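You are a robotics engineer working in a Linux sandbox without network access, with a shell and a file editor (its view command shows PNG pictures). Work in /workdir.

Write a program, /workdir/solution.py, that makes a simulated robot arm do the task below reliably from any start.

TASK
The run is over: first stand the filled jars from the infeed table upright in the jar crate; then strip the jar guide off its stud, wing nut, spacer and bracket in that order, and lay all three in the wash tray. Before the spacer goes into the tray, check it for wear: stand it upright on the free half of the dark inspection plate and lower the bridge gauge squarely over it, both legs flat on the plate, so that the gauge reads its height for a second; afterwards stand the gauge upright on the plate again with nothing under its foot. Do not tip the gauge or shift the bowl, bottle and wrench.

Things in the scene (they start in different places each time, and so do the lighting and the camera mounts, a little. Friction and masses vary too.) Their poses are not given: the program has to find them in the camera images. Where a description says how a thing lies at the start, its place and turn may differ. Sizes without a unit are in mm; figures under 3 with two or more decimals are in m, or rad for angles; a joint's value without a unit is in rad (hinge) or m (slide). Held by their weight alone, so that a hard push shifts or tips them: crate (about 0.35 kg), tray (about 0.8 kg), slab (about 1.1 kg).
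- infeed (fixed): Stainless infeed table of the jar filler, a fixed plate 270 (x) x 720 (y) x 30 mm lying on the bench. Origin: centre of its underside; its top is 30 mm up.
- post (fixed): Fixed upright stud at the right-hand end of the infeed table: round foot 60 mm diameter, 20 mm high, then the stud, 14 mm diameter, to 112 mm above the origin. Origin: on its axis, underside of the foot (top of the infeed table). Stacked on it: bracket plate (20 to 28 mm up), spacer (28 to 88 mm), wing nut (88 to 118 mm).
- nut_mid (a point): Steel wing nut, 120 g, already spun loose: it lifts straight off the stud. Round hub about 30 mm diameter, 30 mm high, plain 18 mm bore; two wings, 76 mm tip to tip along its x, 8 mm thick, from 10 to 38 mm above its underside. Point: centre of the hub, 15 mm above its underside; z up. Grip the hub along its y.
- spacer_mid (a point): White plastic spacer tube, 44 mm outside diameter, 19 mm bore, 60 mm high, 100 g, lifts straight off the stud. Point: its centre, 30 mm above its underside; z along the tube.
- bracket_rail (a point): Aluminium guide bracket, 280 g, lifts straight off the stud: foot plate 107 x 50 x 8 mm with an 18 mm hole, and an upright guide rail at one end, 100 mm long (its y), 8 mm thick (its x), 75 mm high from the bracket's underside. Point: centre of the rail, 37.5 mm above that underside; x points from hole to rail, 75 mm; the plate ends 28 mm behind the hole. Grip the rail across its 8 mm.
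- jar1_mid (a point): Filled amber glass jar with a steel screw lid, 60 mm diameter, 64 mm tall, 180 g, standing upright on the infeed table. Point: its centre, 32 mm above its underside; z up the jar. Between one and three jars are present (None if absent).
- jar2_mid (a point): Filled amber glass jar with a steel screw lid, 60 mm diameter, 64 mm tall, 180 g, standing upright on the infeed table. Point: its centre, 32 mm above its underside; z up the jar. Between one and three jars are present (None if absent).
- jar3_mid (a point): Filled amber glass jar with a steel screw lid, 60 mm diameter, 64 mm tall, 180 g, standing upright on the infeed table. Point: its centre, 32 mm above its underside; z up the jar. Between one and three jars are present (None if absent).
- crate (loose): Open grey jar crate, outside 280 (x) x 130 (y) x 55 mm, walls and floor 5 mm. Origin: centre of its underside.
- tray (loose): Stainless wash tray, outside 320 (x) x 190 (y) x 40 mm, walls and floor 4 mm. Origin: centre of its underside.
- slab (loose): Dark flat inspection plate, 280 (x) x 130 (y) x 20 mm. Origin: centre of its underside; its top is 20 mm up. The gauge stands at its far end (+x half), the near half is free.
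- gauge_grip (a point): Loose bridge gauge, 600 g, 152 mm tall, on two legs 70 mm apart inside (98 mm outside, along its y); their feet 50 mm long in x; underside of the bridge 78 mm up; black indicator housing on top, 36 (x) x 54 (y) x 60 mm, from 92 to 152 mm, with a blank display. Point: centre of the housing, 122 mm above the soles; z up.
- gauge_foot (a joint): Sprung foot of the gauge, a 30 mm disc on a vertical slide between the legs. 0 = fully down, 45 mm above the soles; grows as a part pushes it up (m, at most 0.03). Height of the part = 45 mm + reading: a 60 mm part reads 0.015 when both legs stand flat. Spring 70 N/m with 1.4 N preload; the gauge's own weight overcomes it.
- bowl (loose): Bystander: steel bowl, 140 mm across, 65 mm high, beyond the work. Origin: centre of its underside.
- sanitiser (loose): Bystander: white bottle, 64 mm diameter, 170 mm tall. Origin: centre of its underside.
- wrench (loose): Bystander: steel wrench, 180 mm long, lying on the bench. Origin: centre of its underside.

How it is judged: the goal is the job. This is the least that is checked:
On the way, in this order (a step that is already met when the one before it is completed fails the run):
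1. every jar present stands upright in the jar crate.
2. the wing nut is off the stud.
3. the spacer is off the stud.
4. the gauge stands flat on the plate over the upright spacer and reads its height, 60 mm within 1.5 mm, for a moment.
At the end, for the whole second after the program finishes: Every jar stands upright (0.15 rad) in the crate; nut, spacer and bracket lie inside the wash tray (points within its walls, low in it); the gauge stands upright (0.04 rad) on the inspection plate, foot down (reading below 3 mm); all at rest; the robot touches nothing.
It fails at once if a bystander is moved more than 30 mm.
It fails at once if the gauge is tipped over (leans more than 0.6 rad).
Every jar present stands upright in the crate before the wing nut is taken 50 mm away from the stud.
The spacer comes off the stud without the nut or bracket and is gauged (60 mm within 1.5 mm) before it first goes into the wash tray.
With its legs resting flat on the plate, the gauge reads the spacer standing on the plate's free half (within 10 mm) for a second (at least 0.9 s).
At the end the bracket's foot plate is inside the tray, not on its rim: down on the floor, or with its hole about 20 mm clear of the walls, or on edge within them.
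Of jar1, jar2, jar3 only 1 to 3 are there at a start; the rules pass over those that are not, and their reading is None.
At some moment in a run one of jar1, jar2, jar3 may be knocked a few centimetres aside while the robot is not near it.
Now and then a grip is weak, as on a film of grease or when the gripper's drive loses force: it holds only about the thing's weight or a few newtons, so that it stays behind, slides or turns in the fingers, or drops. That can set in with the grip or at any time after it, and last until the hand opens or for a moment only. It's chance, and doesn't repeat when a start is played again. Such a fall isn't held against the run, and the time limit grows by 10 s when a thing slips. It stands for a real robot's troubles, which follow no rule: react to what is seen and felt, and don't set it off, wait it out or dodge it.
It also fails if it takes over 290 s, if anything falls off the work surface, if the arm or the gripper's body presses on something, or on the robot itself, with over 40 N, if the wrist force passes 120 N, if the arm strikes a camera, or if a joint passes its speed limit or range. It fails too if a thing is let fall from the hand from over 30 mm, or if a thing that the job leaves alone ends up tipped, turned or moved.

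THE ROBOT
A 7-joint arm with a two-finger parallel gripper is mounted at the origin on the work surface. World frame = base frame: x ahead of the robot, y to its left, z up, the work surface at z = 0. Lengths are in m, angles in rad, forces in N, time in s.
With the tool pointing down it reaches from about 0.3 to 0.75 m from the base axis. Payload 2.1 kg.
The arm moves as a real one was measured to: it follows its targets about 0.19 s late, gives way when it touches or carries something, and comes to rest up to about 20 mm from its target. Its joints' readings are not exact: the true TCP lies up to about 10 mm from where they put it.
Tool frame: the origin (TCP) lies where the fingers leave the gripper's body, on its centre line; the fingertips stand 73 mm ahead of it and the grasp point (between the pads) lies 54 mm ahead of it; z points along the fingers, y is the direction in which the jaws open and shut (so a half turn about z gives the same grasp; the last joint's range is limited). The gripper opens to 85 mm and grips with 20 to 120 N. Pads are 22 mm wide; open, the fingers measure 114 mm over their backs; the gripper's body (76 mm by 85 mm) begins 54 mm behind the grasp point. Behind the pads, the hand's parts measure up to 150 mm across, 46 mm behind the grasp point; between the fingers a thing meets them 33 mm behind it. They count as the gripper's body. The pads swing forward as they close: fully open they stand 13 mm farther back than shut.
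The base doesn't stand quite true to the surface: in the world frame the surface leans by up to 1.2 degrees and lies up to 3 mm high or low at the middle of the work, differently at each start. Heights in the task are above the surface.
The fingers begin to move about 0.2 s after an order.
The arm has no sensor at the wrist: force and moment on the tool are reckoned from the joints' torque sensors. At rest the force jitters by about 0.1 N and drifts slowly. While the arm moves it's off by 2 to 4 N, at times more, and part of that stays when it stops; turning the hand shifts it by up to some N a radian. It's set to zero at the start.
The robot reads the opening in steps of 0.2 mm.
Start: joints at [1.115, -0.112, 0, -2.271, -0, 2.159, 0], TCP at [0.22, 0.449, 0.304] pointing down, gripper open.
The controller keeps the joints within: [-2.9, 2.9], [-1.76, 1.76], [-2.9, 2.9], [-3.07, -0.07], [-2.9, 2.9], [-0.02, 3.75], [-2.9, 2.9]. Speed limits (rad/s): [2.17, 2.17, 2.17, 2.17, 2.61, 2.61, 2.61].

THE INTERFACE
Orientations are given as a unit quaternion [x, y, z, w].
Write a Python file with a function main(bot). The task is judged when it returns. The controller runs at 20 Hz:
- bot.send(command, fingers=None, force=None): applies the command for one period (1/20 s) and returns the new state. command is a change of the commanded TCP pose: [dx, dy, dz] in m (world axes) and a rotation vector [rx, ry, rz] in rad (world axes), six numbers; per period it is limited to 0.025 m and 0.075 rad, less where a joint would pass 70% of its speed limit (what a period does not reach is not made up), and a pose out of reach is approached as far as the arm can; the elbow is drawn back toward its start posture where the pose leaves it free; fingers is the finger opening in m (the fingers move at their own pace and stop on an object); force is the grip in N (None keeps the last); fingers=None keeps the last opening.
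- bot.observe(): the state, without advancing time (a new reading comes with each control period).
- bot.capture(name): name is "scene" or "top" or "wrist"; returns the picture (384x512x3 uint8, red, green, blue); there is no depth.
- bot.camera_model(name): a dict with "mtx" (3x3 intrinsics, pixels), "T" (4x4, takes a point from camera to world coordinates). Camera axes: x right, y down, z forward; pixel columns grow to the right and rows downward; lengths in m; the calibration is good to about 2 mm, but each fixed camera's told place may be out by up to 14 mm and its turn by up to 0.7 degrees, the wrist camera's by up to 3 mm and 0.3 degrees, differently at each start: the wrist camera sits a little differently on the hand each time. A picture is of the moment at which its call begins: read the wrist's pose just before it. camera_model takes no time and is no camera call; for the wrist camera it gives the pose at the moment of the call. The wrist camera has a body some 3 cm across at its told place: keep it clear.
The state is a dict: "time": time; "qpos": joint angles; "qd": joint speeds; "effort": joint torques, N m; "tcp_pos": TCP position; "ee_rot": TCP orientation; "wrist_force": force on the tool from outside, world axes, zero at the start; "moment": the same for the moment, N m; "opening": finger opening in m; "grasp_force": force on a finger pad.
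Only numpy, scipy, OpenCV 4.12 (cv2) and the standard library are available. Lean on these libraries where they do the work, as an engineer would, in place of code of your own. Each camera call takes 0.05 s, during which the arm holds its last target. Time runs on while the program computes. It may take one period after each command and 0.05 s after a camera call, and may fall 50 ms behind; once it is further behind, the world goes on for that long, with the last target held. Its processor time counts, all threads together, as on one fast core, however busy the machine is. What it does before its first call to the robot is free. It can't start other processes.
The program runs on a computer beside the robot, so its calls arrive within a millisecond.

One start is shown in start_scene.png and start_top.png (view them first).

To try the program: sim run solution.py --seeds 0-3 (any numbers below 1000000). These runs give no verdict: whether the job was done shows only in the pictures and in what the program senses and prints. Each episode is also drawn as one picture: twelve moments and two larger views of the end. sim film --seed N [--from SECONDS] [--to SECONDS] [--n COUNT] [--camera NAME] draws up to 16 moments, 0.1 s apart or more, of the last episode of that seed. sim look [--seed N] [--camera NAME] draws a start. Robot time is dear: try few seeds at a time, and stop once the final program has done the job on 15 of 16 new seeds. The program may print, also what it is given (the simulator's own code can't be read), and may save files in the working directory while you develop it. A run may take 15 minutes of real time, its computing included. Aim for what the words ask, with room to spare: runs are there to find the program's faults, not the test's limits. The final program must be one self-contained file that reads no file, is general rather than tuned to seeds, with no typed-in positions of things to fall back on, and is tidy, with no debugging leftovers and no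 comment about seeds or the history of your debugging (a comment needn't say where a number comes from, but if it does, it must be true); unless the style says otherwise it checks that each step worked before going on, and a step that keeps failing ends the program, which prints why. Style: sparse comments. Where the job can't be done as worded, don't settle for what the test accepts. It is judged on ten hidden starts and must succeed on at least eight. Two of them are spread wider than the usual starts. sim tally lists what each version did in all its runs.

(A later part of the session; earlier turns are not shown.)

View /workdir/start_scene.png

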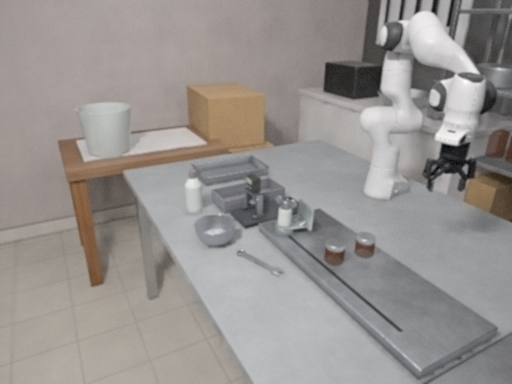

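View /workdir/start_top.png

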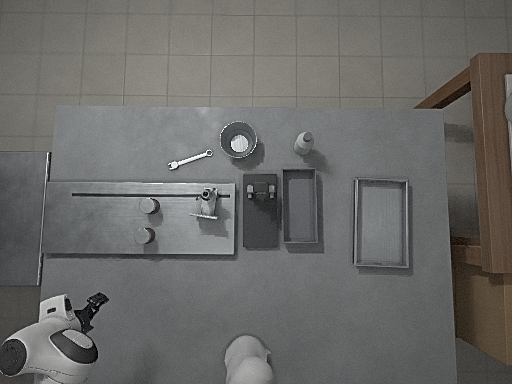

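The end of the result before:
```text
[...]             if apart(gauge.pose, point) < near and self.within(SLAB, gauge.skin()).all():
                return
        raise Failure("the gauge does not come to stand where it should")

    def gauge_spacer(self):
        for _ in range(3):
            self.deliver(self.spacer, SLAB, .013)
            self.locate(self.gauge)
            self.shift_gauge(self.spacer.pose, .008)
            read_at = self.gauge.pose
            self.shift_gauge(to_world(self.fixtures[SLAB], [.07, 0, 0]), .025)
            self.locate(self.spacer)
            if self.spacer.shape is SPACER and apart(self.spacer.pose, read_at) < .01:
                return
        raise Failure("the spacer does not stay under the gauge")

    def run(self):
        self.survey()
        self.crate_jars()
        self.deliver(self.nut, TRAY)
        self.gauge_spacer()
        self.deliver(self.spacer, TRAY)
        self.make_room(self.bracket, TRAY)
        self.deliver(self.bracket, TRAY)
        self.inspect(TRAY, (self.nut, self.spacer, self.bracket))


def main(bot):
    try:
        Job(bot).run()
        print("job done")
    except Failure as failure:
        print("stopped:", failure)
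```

```bash
cd /workdir && cat src/*.py > solution.py && awk 'length>120{print FILENAME":"FNR": "$0}' src/*.py; cat -n src/c_task.py
```

```bash
cd /workdir && cat -n src/a_arm.py; cat dev/ed.py; python3 -m pyflakes solution.py
```

```text
src/c_task.py:65:     solids = [Box(76, 85, -4, 0), Box(76, 85, -54, -50), Box(40, 126 + half / 2, 5, 18), Box(36, 36, -88, -52, x=-69, y=-7)]
src/c_task.py:96:     return path, Thing(thing.name, thing.upright, raised(thing.pose, .08 + thing.shape.middle[2] + thing.shape.shift[0]))
src/c_task.py:182:         choices = [(cost, grasp._replace(hand=np.r_[place, yaw, start[4:]]), skin) for cost, place in zip(costs, places)]
src/c_task.py:430:         if abs(arm.opening + .001 - (.008 if leaning else grasp.width)) > (.012 if thing.shape in NUT_TOPPLED else .003):
     1	
     2	# ---------------------------------------------------------------- planning
     3	
     4	OPEN, REACH, CRUISE, GAUGE_LIFT = .085, .745, .275, .027
     5	TRIES = 8
     6	STEREO, OVERHEAD = ((.06, .025), (0, -.025)), ((-.02, .04), (-.005, -.04))
     7	# Half length, half width and height of the surface that each fixture offers.
     8	FLOORS = {INFEED: (.135, .36, .03), SLAB: (.14, .065, .02), CRATE: (.135, .06, .005), TRAY: (.156, .091, .004)}
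     9	Grip = namedtuple("Grip", "width pos rot cost")
    10	Grasp = namedtuple("Grasp", "hand width play room", defaults=[0])
    11	
    12	
    13	def grips(width, point, depth, yaws=(0,), lean=0, cost=0):
    14	    """Grips in a shape's frame, the TCP `depth` behind a point."""
    15	    tilt = Rot.from_euler("y", lean)
    16	    return [Grip(width, point + depth * tilt.apply(UP), tilt * Rot.from_euler("xz", [np.pi, yaw + half_turn]), cost)
    17	            for yaw in yaws for half_turn in (0, np.pi)]
    18	
    19	
    20	ANY_YAW, CROSSWISE = np.arange(20) * np.pi / 20, [np.pi / 2]
    21	GRIPS = {
    22	    JAR: grips(.06, .064 * UP, .034, ANY_YAW),
    23	    SPACER: grips(.044, .06 * UP, .034, ANY_YAW) + grips(.044, .06 * UP, .047, ANY_YAW),
    24	    NUT: (grips(.03, .015 * UP, .064) + grips(.03, .015 * UP, .076, (0, -.55, .55), cost=.02)
    25	          + grips(.008, [.028, 0, .024], .065, cost=.021) + grips(.008, [-.028, 0, .024], .065, cost=.021)
    26	          + grips(.076, .024 * UP, .053, CROSSWISE, cost=.025)),
    27	    BRACKET: grips(.008, BRACKET.middle, .051, CROSSWISE),
    28	    GAUGE: grips(.054, .152 * UP, .034),
    29	    **{shape: grips(width, shape.middle, .057) + grips(length, shape.middle, .058, CROSSWISE)
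    30	       + [grip for x in (-.018, .018) for grip in grips(width, shape.middle + [x, 0, 0], .057, cost=.01)]
    31	       for shape, width, length in ((JAR_LYING, .06, .064), (SPACER_LYING, .044, .06))},
    32	    **{shape: grips(width, [.012 * shape.rest[0, 2], 0, 2 * shape.middle[2]], .027)
    33	       for shapes, width in ((JAR_PROPPED, .06), (SPACER_PROPPED, .044)) for shape in shapes},
    34	    BRACKET_ON_RAIL: grips(.008, .107 * UP, .032, CROSSWISE),
    35	    **{shape: grips(.034, .015 * UP, .063) + grips(.075, .015 * UP, .052, CROSSWISE, cost=.02)
    36	       + [grip for x in (-.028, .028) for grip in grips(.027, [x, y, .015], .063, (0, -.5, .5), cost=.015)]
    37	       for shape, y in zip(NUT_TOPPLED, (.009, -.005))},
    38	    **{shape: grips(.008, shape.middle, .085, CROSSWISE, -.24) for shape in BRACKET_ON_EDGE},
    39	    **{shape: grips(.008 + .02 * shape.rest[0, 2], shape.middle, .051, CROSSWISE) for shape in LEANING},
    40	}
    41	# Slanted grips from which a lying cylinder can be swung upright.
    42	RIGHTING = {shape: [grip for lean in (.8, .55) for grip in grips(width, shape.middle + [x, 0, 0], depth, lean=lean)]
    43	            for shape, width, x, depth in ((JAR_LYING, .06, .016, .059), (SPACER_LYING, .044, .012, .061))}
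    44	
    45	
    46	class Thing:
    47	    def __init__(self, name, shape, pose, weight=0, force=0):
    48	        self.name, self.pose, self.weight, self.force = name, pose, weight, force
    49	        self.upright = self.shape = shape
    50	        self.convincing = .25 if shape is NUT else .33
    51	        self.fell, self.misses = False, []
    52	
    53	    def skin(self):
    54	        return to_world(self.pose, self.shape.skin)
    55	
    56	    def middle(self):
    57	        return to_world(self.pose, self.shape.middle)
    58	
    59	
    60	@cache
    61	def hand_skin(opening):
    62	    """Points on the fingers, gripper body and camera, in the tool frame."""
    63	    half = 500 * min(opening, OPEN)
    64	    tip = 16 + 57 * np.sqrt(1 - (half / 57 - .09) ** 2)
    65	    solids = [Box(76, 85, -4, 0), Box(76, 85, -54, -50), Box(40, 126 + half / 2, 5, 18), Box(36, 36, -88, -52, x=-69, y=-7)]
    66	    for side in (-1, 1):
    67	        solids += [Box(22, 14, tip - 30, tip, y=side * (half + 7)), Box(30, 26, 18, tip - 33, y=side * (half + 13))]
    68	    return np.vstack([solid.skin() for solid in solids])[::3]
    69	
    70	
    71	def strain(hand):
    72	    """How far a hand pose lies outside the arm's comfortable range."""
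    73	    wrist = backed(hand, TOOL_LENGTH)
    74	    radius, wound = np.hypot(*wrist[:2]), abs(hand[3] - np.arctan2(wrist[1], wrist[0]))
    75	    elbow, flexion = posture(hand)
    76	    return max(0, radius - REACH) + .2 * max(0, wound - 2.3) + .5 * max(0, flexion - 2.88, -3 - elbow)
    77	
    78	
    79	def levelled(bracket, hand):
    80	    """Hand poses that lift the leaning bracket's rail until it is level, and the bracket as it is then."""
    81	    lean, hole = np.arcsin(bracket.shape.rest[0, 2]), raised(bracket.pose, bracket.shape.shift[2])
    82	    arc = to_world(hole, Rot.from_euler("y", np.linspace(lean, 0, 6)).apply(BRACKET.middle))
    83	    return [np.r_[hand[:3] + point - arc[0], hand[3:]] for point in arc], Thing(bracket.name, BRACKET, hole)
    84	
    85	
    86	def righted(thing, hand):
    87	    """Hand poses that swing a lying cylinder upright, and the thing as it is then."""
    88	    centre = thing.middle()
    89	    tipping = turn(thing.pose[3]) @ [0, np.pi / 2, 0]
    90	    # The hand ends up leaning sideways, which keeps the wrist out of its singularity.
    91	    veer = wrap(np.arctan2(centre[1], centre[0]) + np.pi / 2 - hand[3], np.pi)
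    92	    path = []
    93	    for share in np.linspace(0, 1, 9):
    94	        swing = Rot.from_rotvec(share * veer * UP) * Rot.from_rotvec(-share * tipping)
    95	        path.append(hand_pose(raised(centre, .08) + swing.apply(hand[:3] - centre), swing * attitude(hand)))
    96	    return path, Thing(thing.name, thing.upright, raised(thing.pose, .08 + thing.shape.middle[2] + thing.shape.shift[0]))
    97	
    98	
    99	class Cell:
   100	    """What is known of the work cell, and the plans that follow from it."""
   101	
   102	    def __init__(self):
   103	        self.fixtures, self.things, self.jars, self.plane = {}, [], [], np.zeros(3)
   104	        self.nut = self.spacer = self.bracket = self.gauge = None
   105	
   106	    def level(self, points):
   107	        return self.plane[0] + points[..., :2] @ self.plane[1:]
   108	
   109	    def within(self, fixture, points, margin=0):
   110	        local = to_local(self.fixtures[fixture], points)
   111	        return (np.abs(local[..., :2]) < np.subtract(FLOORS[fixture][:2], margin)).all(-1)
   112	
   113	    def floor(self, points):
   114	        return self.level(points) + np.max([FLOORS[f][2] * self.within(f, points) for f in FLOORS], 0)
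   115	
   116	    def beyond(self, points):
   117	        """Bystanders may stand anywhere behind the fixtures."""
   118	        ends = sorted(tuple(to_world(self.fixtures[f], [x, side * y, 0])[1::-1])
   119	                      for f, (x, y, _) in FLOORS.items() for side in (-1, 1))
   120	        return points[..., 0] > np.interp(points[..., 1], *np.transpose(ends))
   121	
   122	    def on_stud(self, thing):
   123	        return thing.upright in (NUT, SPACER, BRACKET) and apart(thing.pose, self.fixtures[POST]) < .015
   124	
   125	    def obstacles(self, but):
   126	        return np.vstack([to_world(pose, shape.skin) for shape, pose in self.fixtures.items()]
   127	                         + [thing.skin() for thing in self.things if thing is not but])
   128	
   129	    def roomiest(self, thing, floor, choices, enough):
   130	        """Of (cost, grasp, points in the tool frame), the one with the best clearance less cost."""
   131	        points = self.obstacles(thing)
   132	        tree = KDTree(points[points[:, 2] > floor + .012])
   133	        merit, chosen = -np.inf, None
   134	        for cost, grasp, skin in sorted(choices, key=lambda choice: choice[0]):
   135	            if enough - cost <= merit:
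   136	                break
   137	            gaps = tree.query(attitude(grasp.hand).apply(skin) + grasp.hand[:3], distance_upper_bound=enough)[0]
   138	            room = min(enough, gaps.min())
   139	            value = room - cost - 5 * max(0, .006 - room) - 1e-4 * np.sum(gaps < .005)
   140	            if value > merit:
   141	                merit, chosen = value, grasp._replace(room=room)
   142	        return chosen
   143	
   144	    def grasp(self, thing, table=GRIPS, pitches=(0,)):
   145	        choices = []
   146	        for grip, pitch in product(table[thing.shape], pitches):
   147	            rot = Rot.from_euler("z", thing.pose[3]) * grip.rot
   148	            pads = to_world(thing.pose, grip.pos) + .06 * rot.apply(UP)
   149	            hand = backed(hand_pose(pads, rot * Rot.from_euler("y", pitch)), .06)
   150	            cost = grip.cost + .003 * max(abs(hand[3]), 3 * hand[3] - 1.2) + .02 * abs(pitch) + strain(hand)
   151	            cost += .015 * sum(np.allclose(hand, miss, atol=[.01] * 3 + [.2] * 3) for miss in thing.misses)
   152	            for play, penalty in ((.026, 0), (.012, .009)):
   153	                skin = hand_skin(grip.width + play)
   154	                swept = np.vstack([hand_skin(grip.width), skin, *(skin[::2] - back * UP for back in (.03, .06, .1))])
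   155	                choices.append((cost + penalty, Grasp(hand, grip.width, play), swept))
   156	        grasp = self.roomiest(thing, thing.pose[2], choices, .02)
   157	        cramped = grasp.room < .004 or posture(grasp.hand)[0] < -3
   158	        if cramped and table is GRIPS and len(pitches) == 1 and thing is not self.gauge and not self.on_stud(thing):
   159	            return self.grasp(thing, table, (0, -.25, .25, -.45, .45))
   160	        return grasp
   161	
   162	    def berth(self, thing, held, grasp, fixture, wish):
   163	        """Where on a fixture's free floor to put the thing, near `wish` (x, y, yaw or None in its frame)."""
   164	        frame, start = self.fixtures[fixture], grasp.hand
   165	        lowered = np.vstack([held.skin()[i::3] + z * UP for i, z in enumerate((0, .002, .01))])
   166	        load = attitude(start).inv().apply(lowered - start[:3])
   167	        skin = np.vstack([load, hand_skin(grasp.width + .012)])
   168	        offsets = lattice(np.arange(-.24, .25, .008), np.arange(-.12, .13, .008), [0]).reshape(-1, 3)
   169	        centre = to_world(frame, [*wish[:2], 0])
   170	        places, bearing = centre + offsets @ turn(frame[3]).T, np.arctan2(centre[1], centre[0])
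   171	        if abs(start[4]) > .5:
   172	            yaw = bearing + np.copysign(np.pi / 2, start[3] - bearing)
   173	        else:
   174	            yaw = frame[3] if wish[2] is None else start[3] + frame[3] + wish[2] - held.pose[3]
   175	            yaw = bearing + wrap(yaw - bearing, np.pi)
   176	        outline = attitude(np.r_[centre, yaw, start[4:]]).apply(load)
   177	        outline = outline[ConvexHull(outline[:, :2]).vertices]
   178	        places = places[self.within(fixture, places[:, None] + outline, .006).all(1)]
   179	        places[:, 2] = self.floor(places) + start[2] - held.pose[2]
   180	        radii = apart(places, [0, 0])
   181	        costs = .1 * apart(places, centre) + np.abs(radii - np.clip(radii, .3, REACH))
   182	        choices = [(cost, grasp._replace(hand=np.r_[place, yaw, start[4:]]), skin) for cost, place in zip(costs, places)]
   183	        return self.roomiest(thing, self.floor(centre), choices, .014)
   184	
   185	    def route(self, thing, held, grasp, goal):
   186	        """Hand poses that carry the thing low and, where possible, over open ground."""
   187	        def cells(places):
   188	            return tuple((places[..., axis] / .005 + 240).astype(int) for axis in (0, 1))
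   189	
   190	        start = grasp.hand
   191	        # Jars may have been knocked anywhere in the crate.
   192	        points = np.vstack([self.obstacles(thing), to_world(self.fixtures[CRATE], Box(270, 120, 68, 69).skin())])
   193	        chart = np.full((480, 480), self.level(start))
   194	        np.maximum.at(chart, cells(points), points[:, 2])
   195	        chart = cv2.morphologyEx(chart, cv2.MORPH_CLOSE, np.ones((3, 3)))
   196	        uneven = (cv2.morphologyEx(chart, cv2.MORPH_GRADIENT, np.ones((17, 17))) > .012) | (chart > .045)
   197	        chart = cv2.dilate(chart, cv2.getStructuringElement(cv2.MORPH_ELLIPSE, (11, 11)))
   198	        body = to_local(start, np.vstack([held.skin(), attitude(start).apply(hand_skin(grasp.width)) + start[:3]])[::5])
   199	        options = []
   200	        for lane in [None, *np.arange(.33, max(start[0], goal[0]), .04)]:
   201	            for shares in ((0, 1), (.25, 1), (0, .75), (.25, .75)):
   202	                corners = np.array([start[:2], *([lane, start[1] + (goal[1] - start[1]) * share]
   203	                                                 for share in shares if lane), goal[:2]])
   204	                run = np.r_[0, np.cumsum(apart(corners[1:], corners[:-1]) + 1e-6)]
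   205	                u = np.linspace(0, 1, int(run[-1] / .01) + 2)
   206	                x, y = (np.interp(u * run[-1], run, axis) for axis in corners.T)
   207	                yaw = start[3] + u * (goal[3] - start[3])
   208	                swept = (x + 1j * y)[:, None] + np.outer(np.exp(1j * yaw), body @ [1, 1j, 0])
   209	                swept = np.dstack([swept.real, swept.imag])
   210	                z = (chart[cells(swept)] - body[:, 2]).max(1) + .025
   211	                z = ndimage.maximum_filter1d(ndimage.grey_closing(z, 15), 5)
   212	                poses = np.c_[x, y, z, yaw, np.tile(start[4:], (len(u), 1))]
   213	                hazard = (.03 * uneven[cells(poses)] + .05 * (apart(poses, self.gauge.pose) < .15)
   214	                          + .2 * self.beyond(swept).any(1))
   215	                options.append((run[-1] + 3 * z.max() + 8 * z.mean() + hazard.sum(), poses))
   216	        return min(options, key=lambda option: option[0])[1]
   217	
   218	
   219	# ---------------------------------------------------------------- looking
   220	
   221	class Observer(Cell):
   222	    def __init__(self, bot):
   223	        super().__init__()
   224	        self.bot, self.arm = bot, Arm(bot)
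   225	        self.home, self.top = self.arm.hand, self.picture("top")
   226	
   227	    def picture(self, name):
   228	        model = self.bot.camera_model(name)
   229	        pose = model["T"]
< truncated lines 234-394 >
...      if thing.shape is JAR and thing.fell and amber(0) > 1.3:
   391	            raise Failure("a jar has fallen onto its lid")
   392	        thing.fell = False
   393	        self.track_jars(views, thing)
   394	
   395	    def track_jars(self, views, but):
   396	        """Follow the standing jars in view, in case one was knocked."""
   397	        for jar in self.jars:
   398	            if jar is not but and jar.shape is JAR and all(view.shows(jar.skin()) > .7 for view in views):
   399	                for reach in (.006, .09):
   400	                    match = self.match(jar, views, jar.pose, reach, False)
   401	                    if match.score > .35:
   402	                        jar.pose = match.pose
   403	                        break
   404	
   405	
   406	# ---------------------------------------------------------------- the job
   407	
   408	class Job(Observer):
   409	    def pressed(self, limit):
   410	        """A test for the upward force on the hand having grown by `limit` from now."""
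   411	        base = self.arm.force(6)[2]
   412	        return lambda: self.arm.force()[2] - base > limit
   413	
   414	    def seize(self, thing, grasp, swing):
   415	        arm, hand, leaning = self.arm, grasp.hand, thing.shape in LEANING
   416	        near = backed(hand, .06)
   417	        arm.fingers, arm.grip = min(OPEN, grasp.width + grasp.play), 25 if leaning else thing.force
   418	        arm.move(np.r_[near[:2], arm.hand[2], hand[3:]], within=.003)
   419	        speed = .16 if grasp.room > .005 and grasp.play > .02 else .06
   420	        arm.move([near, hand], speed, until=self.pressed(9))
   421	        if np.linalg.norm(arm.pos - hand[:3]) > .007:
   422	            raise Lost(f"the hand stopped short of the {thing.name}")
   423	        arm.jaws(0)
   424	        arm.halt()
   425	        if leaning:
   426	            arm.move([pose for pose in swing[:-1] if pose[2] > arm.pos[2]] + swing[-1:], .05, within=.003)
   427	            arm.grip = thing.force
   428	            arm.jaws(0)
   429	            arm.halt()
   430	        if abs(arm.opening + .001 - (.008 if leaning else grasp.width)) > (.012 if thing.shape in NUT_TOPPLED else .003):
   431	            raise Lost(f"the fingers closed to {1000 * arm.opening:.0f} mm on the {thing.name}")
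   432	
   433	    def guard(self, thing, trail):
   434	        """A check for every period of a carry; `trail` gathers the hand's poses while the grip is whole."""
   435	        arm, obstacles = self.arm, self.obstacles(thing)[::3]
   436	        obstacles = obstacles[~self.within(INFEED, obstacles, .005) | (obstacles[:, 2] > self.floor(obstacles) + .008)]
   437	        opening, force, squeeze = arm.opening, arm.force(), deque([thing.force], maxlen=12)
   438	        trail.append(arm.hand)
   439	
   440	        def can_land():
   441	            if apart(arm.pos, trail[0]) < .004 and apart(arm.hand, trail[0]) < .004:
   442	                return True
   443	            around = obstacles[apart(obstacles, arm.hand) < (.12 if thing is self.bracket else .07)]
   444	            return abs(arm.hand[4]) < .1 and np.all(np.abs(around[:, 2] - self.floor(arm.hand)) < .008)
   445	
   446	        def watch():
   447	            squeeze.append(arm.state["grasp_force"])
   448	            whole = arm.opening > opening - .003 and squeeze[-1] > .1
   449	            if whole:
   450	                trail.append(hand_pose(arm.pos, arm.rot))
   451	            if arm.opening < .0025 or max(squeeze) < .1:
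   452	                raise Lost(f"the {thing.name} slipped out of the fingers")
   453	            if np.linalg.norm(arm.force() - force) > 25:
   454	                raise Blocked(f"the {thing.name} is snagged")
   455	            if whole and max(squeeze[-1], squeeze[-2]) < thing.force / 4 and can_land():
   456	                raise Slack(f"the grip on the {thing.name} has gone weak")
   457	        return watch
   458	
   459	    def set_down(self, thing, goal, overshoot=.008):
   460	        """Lower until the thing stands on something; returns how far above the goal that is."""
   461	        arm = self.arm
   462	        arm.wait(.15)
   463	        integral = arm.integral[2]
   464	        struck, touched = self.pressed(6 + thing.weight / 2), self.pressed(3.5 + thing.weight / 2)
   465	        if arm.hand[2] > goal[2] + .01:
   466	            arm.move(raised(goal, .01), .1, within=.003, until=struck)
   467	        arm.move(raised(goal, -overshoot), .025, within=0, until=touched)
   468	        arm.integral[2] = integral
   469	        return arm.pos[2] - goal[2]
   470	
   471	    def let_go(self, width):
   472	        arm = self.arm
   473	        arm.watch, arm.load = None, 0
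   474	        arm.halt()
   475	        arm.jaws(min(OPEN, max(width, arm.opening) + .014) if arm.opening > .0025 else 0)
   476	        clear = backed(arm.hand, .05)
   477	        arm.move([clear, raised(clear, max(0, self.level(clear) + CRUISE - clear[2]))], .25, within=0)
   478	
   479	    def transfer(self, thing, held, grasp, swing, travel, goal):
   480	        """Pick up, carry and set down; notes where the thing went and returns the kind of trouble met, if any."""
   481	        arm, trail, start, outcome = self.arm, [], ([grasp.hand] + swing)[-1], None
   482	
   483	        def left_at(hand):
   484	            thing.pose = np.r_[to_world(hand, to_local(start, held.pose)), held.pose[3] + hand[3] - start[3]]
   485	            thing.shape = held.shape
   486	
   487	        try:
   488	            self.seize(thing, grasp, swing)
   489	            arm.watch, arm.load = self.guard(thing, trail), thing.weight
   490	            travel()
   491	            if self.set_down(thing, goal) > .04:
   492	                raise Blocked(f"the place for the {thing.name} is taken")
   493	            left_at(arm.hand)
   494	        except (Lost, Slack, Blocked) as trouble:
   495	            print(trouble)
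   496	            outcome, arm.watch = type(trouble), None
   497	            if outcome is Blocked:
   498	                arm.halt()
   499	                arm.move([arm.hand] + [hand for hand in trail[::-1] if np.abs(hand - trail[0])[:3].max() > .02], .15)
   500	                self.set_down(thing, trail[0], .002)
   501	            elif outcome is Slack:
   502	                lift = 0 if apart(arm.hand, trail[0]) < .004 else self.floor(arm.hand) - held.pose[2]
   503	                self.set_down(thing, np.r_[arm.hand[:2], trail[0][2] + lift, arm.hand[3:]], .002)
   504	                left_at(arm.hand)
   505	            elif trail:
   506	                left_at(trail[-1])
   507	            else:
   508	                thing.misses.append(grasp.hand)
   509	            thing.fell = outcome is Lost
   510	        self.let_go(grasp.width)
   511	        return outcome
   512	
   513	    def carry(self, thing, fixture, wish, righting=None):
   514	        """With a righting grasp, a lying cylinder is swung upright on the way."""
   515	        grasp, swing, held = righting or self.grasp(thing), [], thing
   516	        if righting or thing.shape in LEANING:
   517	            swing, held = (righted if righting else levelled)(thing, grasp.hand)
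   518	        start = grasp._replace(hand=swing[-1]) if swing else grasp
   519	        goal = self.berth(thing, held, start, fixture, wish).hand
   520	        arm, route = self.arm, self.route(thing, held, start, goal)
   521	
   522	        def travel():
   523	            if righting:
   524	                arm.move(swing, .12, within=.003)
   525	            arm.move(raised(arm.hand, route[0][2] - arm.hand[2]), .08 if self.on_stud(thing) else .13, within=.003)
   526	            arm.move(route, .25)
   527	
   528	        return self.transfer(thing, held, grasp, swing, travel, goal)
   529	
   530	    def stand_up(self, thing):
   531	        """Stand a lying cylinder on the free part of the infeed; if it lies awkwardly, first lay it there."""
   532	        spot, infeed = (-.06, .04), self.fixtures[INFEED]
   533	        x, y, _ = to_world(infeed, [*spot, 0])
   534	        wish = (*spot, np.arctan2(y, x) + np.pi / 2 - infeed[3])
   535	        for end in {JAR_LYING: [0], SPACER_LYING: [0, np.pi]}.get(thing.shape, []):
   536	            thing.pose[3] += end
   537	            grasp = self.grasp(thing, RIGHTING)
   538	            if grasp.room > .004 and max(map(strain, [grasp.hand] + righted(thing, grasp.hand)[0])) < .01:
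   539	                return self.carry(thing, INFEED, wish, grasp)
   540	        return self.carry(thing, INFEED, wish)
   541	
   542	    def place_of(self, thing, fixture):
   543	        """The wished (x, y, yaw or None) in the fixture's frame; the crate is filled from its far end."""
   544	        if fixture is CRATE:
   545	            return -.088 + .08 * self.jars[::-1].index(thing), 0, None
   546	        if fixture is SLAB:
   547	            return -.065, 0, None
   548	        return {NUT: (.06, .04, 0), SPACER: (.04, -.04, None), BRACKET: (-.12, 0, np.pi)}[thing.upright]
   549	
   550	    def astray(self, thing, fixture):
   551	        return apart(to_local(self.fixtures[fixture], thing.pose), self.place_of(thing, fixture)[:2])
   552	
   553	    def deliver(self, thing, fixture, near=np.inf):
   554	        """Repeat until the thing is seen on the fixture, within `near` of its place."""
   555	        for attempt in range(TRIES + 1):
   556	            self.locate(thing)
   557	            toppled = thing.shape in TOPPLED[thing.upright] and fixture is not TRAY
   558	            if not toppled and self.within(fixture, thing.skin(), -.004).all() and self.astray(thing, fixture) < near:
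   559	                return
   560	            if attempt == TRIES:
   561	                raise Failure(f"the {thing.name} is still not in its place after {attempt} tries")
   562	            if toppled:
   563	                self.stand_up(thing)
   564	            elif self.carry(thing, fixture, self.place_of(thing, fixture)) is Blocked and near == np.inf:
   565	                for other in self.neighbours(thing, fixture):
   566	                    self.locate(other)
   567	                self.make_room(thing, fixture)
   568	
   569	    def neighbours(self, thing, fixture):
   570	        return [other for other in self.things if other is not thing and self.within(fixture, other.pose)]
   571	
   572	    def make_room(self, thing, fixture):
   573	        """Put back whatever has been knocked or has fallen so that it leaves the thing no place."""
   574	        for other in self.neighbours(thing, fixture):
   575	            room = self.berth(thing, thing, self.grasp(thing), fixture, self.place_of(thing, fixture)).room
   576	            if room < .005 and self.astray(other, fixture) > .02:
   577	                self.locate(other)
   578	                self.carry(other, fixture, self.place_of(other, fixture))
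   579	                self.deliver(other, fixture)
   580	
   581	    def inspect(self, fixture, things):
   582	        """Look once more at all the things together, and deliver again any that is not seen in place."""
   583	        views = self.look(self.fixtures[fixture], OVERHEAD, .34)
   584	        for thing in things:
   585	            match = self.match(thing, views, thing.pose, .01, False)
   586	            if match.score < thing.convincing or not self.within(fixture, match.pose):
   587	                self.deliver(thing, fixture)
   588	
   589	    def crate_jars(self):
   590	        self.jars.sort(key=lambda jar: jar.pose[0] + jar.pose[1])
   591	        for jar in self.jars:
   592	            self.make_room(jar, CRATE)
   593	            self.deliver(jar, CRATE)
   594	        self.inspect(CRATE, self.jars)
   595	
   596	    def ferry_gauge(self, goal):
   597	        """Carry the gauge so low that, should it slide, it lands while still between the fingers."""
   598	        arm, before = self.arm, self.picture("wrist")
   599	        u, v = before.project(to_world(self.gauge.pose, [[-.018, 0, .13]]))[0].astype(int)
   600	        display = before.image[v - 25:v + 25, u - 45:u + 45]
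   601	
   602	        def check_display():
   603	            window = self.picture("wrist").image[v - 65:v + 35, u - 55:u + 55]
   604	            _, likeness, _, (_, row) = cv2.minMaxLoc(cv2.matchTemplate(window, display, cv2.TM_CCOEFF_NORMED))
   605	            if likeness < .5 or abs(row - 40) > 5:
   606	                raise Slack("the gauge has slid in the fingers")
   607	
   608	        arm.move(raised(arm.hand, GAUGE_LIFT), .05)
   609	        check_display()
   610	        # Square up before the legs pass the spacer.
   611	        midway = np.r_[to_world(goal, to_local(goal, arm.hand) * [.5, 0, 0]), goal[3:]]
   612	        for hand in (midway, goal):
   613	            if arm.move(raised(hand, GAUGE_LIFT), .06, until=self.pressed(4)):
   614	                raise Slack("the gauge is dragging")
   615	            check_display()
   616	
   617	    def shift_gauge(self, point, near):
   618	        """Repeat until the gauge is seen standing free within `near` of a point on the plate."""
   619	        gauge, yaw = self.gauge, self.fixtures[SLAB][3]
   620	        for _ in range(5):
   621	            grasp = self.grasp(gauge)
   622	            goal = np.r_[point[:2], grasp.hand[2] + self.level(point) - self.level(grasp.hand), yaw, 0, 0]
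   623	            self.transfer(gauge, gauge, grasp, [], lambda: self.ferry_gauge(goal), goal)
   624	            self.locate(gauge)
   625	            if apart(gauge.pose, point) < near and self.within(SLAB, gauge.skin()).all():
   626	                return
   627	        raise Failure("the gauge does not come to stand where it should")
   628	
   629	    def gauge_spacer(self):
   630	        for _ in range(3):
   631	            self.deliver(self.spacer, SLAB, .013)
   632	            self.locate(self.gauge)
   633	            self.shift_gauge(self.spacer.pose, .008)
   634	            read_at = self.gauge.pose
   635	            self.shift_gauge(to_world(self.fixtures[SLAB], [.07, 0, 0]), .025)
   636	            self.locate(self.spacer)
   637	            if self.spacer.shape is SPACER and apart(self.spacer.pose, read_at) < .01:
   638	                return
   639	        raise Failure("the spacer does not stay under the gauge")
   640	
   641	    def run(self):
   642	        self.survey()
   643	        self.crate_jars()
   644	        self.deliver(self.nut, TRAY)
   645	        self.gauge_spacer()
   646	        self.deliver(self.spacer, TRAY)
   647	        self.make_room(self.bracket, TRAY)
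   648	        self.deliver(self.bracket, TRAY)
   649	        self.inspect(TRAY, (self.nut, self.spacer, self.bracket))
   650	
   651	
   652	def main(bot):
   653	    try:
   654	        Job(bot).run()
   655	        print("job done")
   656	    except Failure as failure:
   657	        print("stopped:", failure)
```

```text
     1	"""Crate the jars, strip the jar guide, gauge the spacer and lay the parts in the wash tray."""
     2	from collections import deque, namedtuple
     3	from functools import cache
     4	from itertools import product
     5	
     6	import cv2
     7	import numpy as np
     8	from scipy import ndimage, optimize
     9	from scipy.spatial import ConvexHull, KDTree
    10	from scipy.spatial.transform import Rotation as Rot
    11	
    12	cv2.setNumThreads(1)
    13	UP = np.array([0.0, 0.0, 1.0])
    14	
    15	
    16	class Failure(Exception):
    17	    """A step cannot be completed."""
    18	
    19	
    20	class Lost(Exception):
    21	    """The thing is not, or no longer, in the hand."""
    22	
    23	
    24	class Slack(Exception):
    25	    """The grip is weak, but the thing is still between the fingers."""
    26	
    27	
    28	class Blocked(Exception):
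    29	    """The thing in the hand has run into something."""
    30	
    31	
    32	def wrap(angle, period=2 * np.pi):
    33	    return (angle + period / 2) % period - period / 2
    34	
    35	
    36	def turn(yaw):
    37	    c, s = np.cos(yaw), np.sin(yaw)
    38	    return np.array([[c, -s, 0], [s, c, 0], [0, 0, 1]])
    39	
    40	
    41	def to_world(pose, points):
    42	    """Poses of things are (x, y, z, yaw)."""
    43	    return np.asarray(points) @ turn(pose[3]).T + pose[:3]
    44	
    45	
    46	def to_local(pose, points):
    47	    return (np.asarray(points)[..., :3] - pose[:3]) @ turn(pose[3])
    48	
    49	
    50	def apart(a, b):
    51	    return np.linalg.norm(np.asarray(a)[..., :2] - np.asarray(b)[..., :2], axis=-1)
    52	
    53	
    54	def lattice(*axes):
    55	    return np.stack(np.meshgrid(*axes, indexing="ij"), -1)
    56	
    57	
    58	# ---------------------------------------------------------------- arm
    59	
    60	DT = 0.05
    61	LINKS = [(0, .333, 0), (0, 0, -1), (0, .316, 1), (.0825, 0, 1), (-.0825, .384, -1), (0, 0, 1), (.088, 0, 1)]
    62	TOOL_STIFFNESS, JOINT_STIFFNESS = np.diag([400] * 3 + [15] * 3), np.diag([40, 30, 50, 25, 35, 25, 10])
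    63	TOOL_DAMPING, JOINT_DAMPING = np.diag([37] * 3 + [2] * 3), np.diag([4.4, 6.6, 5.5, 5.5, 3.3, 2.2, 1.1])
    64	TOOL_MASS, JOINT_MASS = np.diag([2.5] * 3 + [0] * 3), np.diag([.5] * 4 + [.05] * 3)
    65	FRICTION = np.array([.3, .7, .3, .65, .6, .55, .28])
    66	ERROR_CAP = np.array([.01] * 3 + [.05] * 3)
    67	# Added to the joints' readings; fitted to wrist pictures of the fixtures.
    68	JOINT_BIAS = np.array([0, .002, -.003, .002, .025, -.012, .015])
    69	TOOL_LENGTH = .2078
    70	
    71	
    72	def kinematics(q):
    73	    """TCP frame and Jacobian."""
    74	    frame, columns = np.eye(4), []
    75	    for (a, d, sa), c, s in zip(LINKS, np.cos(q), np.sin(q)):
    76	        ca = 1 - abs(sa)
    77	        frame = frame @ [[c, -s, 0, a], [s * ca, c * ca, -sa, -d * sa], [s * sa, c * sa, ca, d * ca], [0, 0, 0, 1]]
    78	        columns.append(frame[:3, 2:].T)
    79	    axes, origins = np.transpose(columns, (1, 0, 2))
    80	    frame[:3, 3] += TOOL_LENGTH * frame[:3, 2]
    81	    return frame, np.c_[np.cross(axes, frame[:3, 3] - origins), axes].T
    82	
    83	
    84	def attitude(hand):
    85	    """Poses of the hand are (x, y, z, yaw, pitch, roll); with no pitch or roll it points down."""
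    86	    return Rot.from_euler("ZYX", hand[..., 3:] + [0, 0, np.pi])
    87	
    88	
    89	def hand_pose(pos, rot):
    90	    return np.r_[pos, wrap(rot.as_euler("ZYX") - [0, 0, np.pi])]
    91	
    92	
    93	def backed(hand, distance):
    94	    return np.r_[hand[:3] - distance * attitude(hand).apply(UP), hand[3:]]
    95	
    96	
    97	def raised(pose, height):
    98	    return pose + height * np.eye(len(pose))[2]
    99	
   100	
   101	def posture(hands):
   102	    """Joints 4 and 6 for hand poses, taking the arm to lie in one upright plane."""
   103	    upper, fore = .327, .393
   104	    wrist = hands[..., :3] - TOOL_LENGTH * attitude(hands).apply(UP)
   105	    radius = apart(wrist, [0, 0])
   106	    outward = np.arctan2(apart(hands, [0, 0]) - radius, wrist[..., 2] - hands[..., 2])
   107	    x, z = radius - .088 * np.cos(outward), wrist[..., 2] - .333 - .088 * np.sin(outward)
   108	    elbow = np.arccos(np.clip((x * x + z * z - upper ** 2 - fore ** 2) / (2 * upper * fore), -1, 1))
   109	    shoulder = np.arctan2(x, z) - np.arctan2(fore * np.sin(elbow), upper + fore * np.cos(elbow))
   110	    return -elbow - .467, shoulder + elbow + outward + .212
   111	
   112	
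   113	def twist(a, b):
   114	    return np.r_[a[0] - b[0], (a[1] * b[1].inv()).as_rotvec()]
   115	
   116	
   117	class Arm:
   118	    """Follows a reference path LAG periods late, making up for friction, damping and sag."""
   119	    LAG = 4
   120	
   121	    def __init__(self, bot):
   122	        self.bot, self.forces = bot, deque(maxlen=20)
   123	        self.read(bot.observe())
   124	        self.path = [(self.pos, self.rot)] * (self.LAG + 1)
   125	        self.hand = hand_pose(self.pos, self.rot)
   126	        self.load = 0
   127	        self.offset, self.integral, self.error = np.zeros((3, 6))
   128	        self.fingers = self.grip = self.watch = None
   129	
   130	    def read(self, state):
   131	        self.state = state
   132	        frame, self.jac = kinematics(state["qpos"] + JOINT_BIAS)
   133	        self.pos, self.rot = frame[:3, 3], Rot.from_matrix(frame[:3, :3])
   134	        self.opening = state["opening"]
   135	        self.forces.append(state["wrist_force"])
   136	
   137	    def force(self, periods=3):
   138	        return np.mean(list(self.forces)[-periods:], 0)
   139	
   140	    def step(self):
   141	        self.path = path = self.path[1:] + [(self.hand[:3].copy(), attitude(self.hand))]
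   142	        jac = self.jac
   143	        inverse = np.linalg.pinv(jac)
   144	        error = twist(path[0], (self.pos, self.rot))
   145	        ahead, now = twist(path[-1], path[-2]), twist(path[-2], path[-3])
   146	        torque = ((jac.T @ TOOL_DAMPING @ jac + JOINT_DAMPING) @ inverse @ (ahead + now) / (2 * DT)
   147	                  + (jac.T @ TOOL_MASS @ jac + JOINT_MASS) @ inverse @ (ahead - now) / DT ** 2
   148	                  + FRICTION * np.tanh(inverse @ (ahead / DT / .01 + error / .004)) + jac[2] * self.load)
   149	        self.integral += .08 * np.clip(error, -ERROR_CAP, ERROR_CAP)
   150	        offset = (jac @ np.linalg.solve(jac.T @ TOOL_STIFFNESS @ jac + JOINT_STIFFNESS, torque)
   151	                  + .8 * error + self.integral + (error - self.error))
   152	        command = now + offset - self.offset
   153	        command /= max(1, np.linalg.norm(command[:3]) / .0249, np.linalg.norm(command[3:]) / .0749)
   154	        self.offset, self.error = self.offset + command - now, error
   155	        self.read(self.bot.send(command, fingers=self.fingers, force=self.grip))
   156	        if self.watch:
   157	            self.watch()
   158	
   159	    def wait(self, seconds):
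   160	        for _ in range(round(seconds / DT)):
   161	            self.step()
   162	
   163	    def settle(self, within=.0015):
   164	        for _ in range(25):
   165	            error = twist(self.path[-1], (self.pos, self.rot))
   166	            if (np.linalg.norm(error[:3]) < within and np.linalg.norm(error[3:]) < 7 * within
   167	                    and np.abs(self.state["qd"])[[1, 3, 4, 5, 6]].max() < 25 * within):
   168	                break
   169	            self.step()
   170	
   171	    def move(self, route, speed=.35, within=.0015, until=None):
   172	        """Through one or more poses, turning hand and elbow at up to 1 rad/s; returns True if `until` cut it short."""
   173	        route = np.vstack([self.hand, route])
   174	        if len(route) < 5:
   175	            route = np.vstack([np.linspace(a, b, 12) for a, b in zip(route, route[1:])])
   176	        legs = np.diff(route, axis=0)
   177	        lengths = np.linalg.norm(legs[:, :3], axis=1) + 1e-6
   178	        spans = (lengths / min(speed, np.sqrt(lengths.sum())), np.linalg.norm(legs[:, 3:], axis=1),
   179	                 np.abs(np.diff(posture(route)[0])))
   180	        times = np.r_[0, np.cumsum(np.max(spans, 0))]
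   181	        ticks = np.linspace(0, times[-1], int(times[-1] / DT) + 2)
   182	        window = np.hanning(11)[1:-1] / 5
   183	        poses = [np.convolve(np.pad(np.interp(ticks, times, axis), (7, 8 + self.LAG), "edge"), window, "valid")
   184	                 for axis in route.T]
   185	        for self.hand in np.transpose(poses):
   186	            self.step()
   187	            if until and until():
   188	                self.halt()
   189	                return True
   190	        if within:
   191	            self.settle(within)
   192	        return False
   193	
   194	    def halt(self):
   195	        """Make the present position the target."""
   196	        self.hand = np.r_[self.pos, self.hand[3:]]
   197	        self.path = [(self.pos, rot) for _, rot in self.path]
   198	        self.error[:3] = 0
   199	
   200	    def jaws(self, opening):
   201	        self.fingers = opening
   202	        self.wait(.35)
   203	        for _ in range(20):
   204	            before = self.opening
   205	            self.wait(.1)
   206	            if abs(self.opening - before) < .0005:
   207	                break
   208	
class F:
    def __init__(s,f): s.f='/workdir/src/'+f; s.s=open(s.f).read()
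    def cut(s,a,b,new):
        i=s.s.index(a);j=s.s.index(b,i) if b else len(s.s);s.s=s.s[:i]+new+s.s[j:];s.w()
    def rep(s,a,b):
        assert s.s.count(a)==1,(s.s.count(a),a);s.s=s.s.replace(a,b);s.w()
    def w(s): open(s.f,'w').write(s.s)
```

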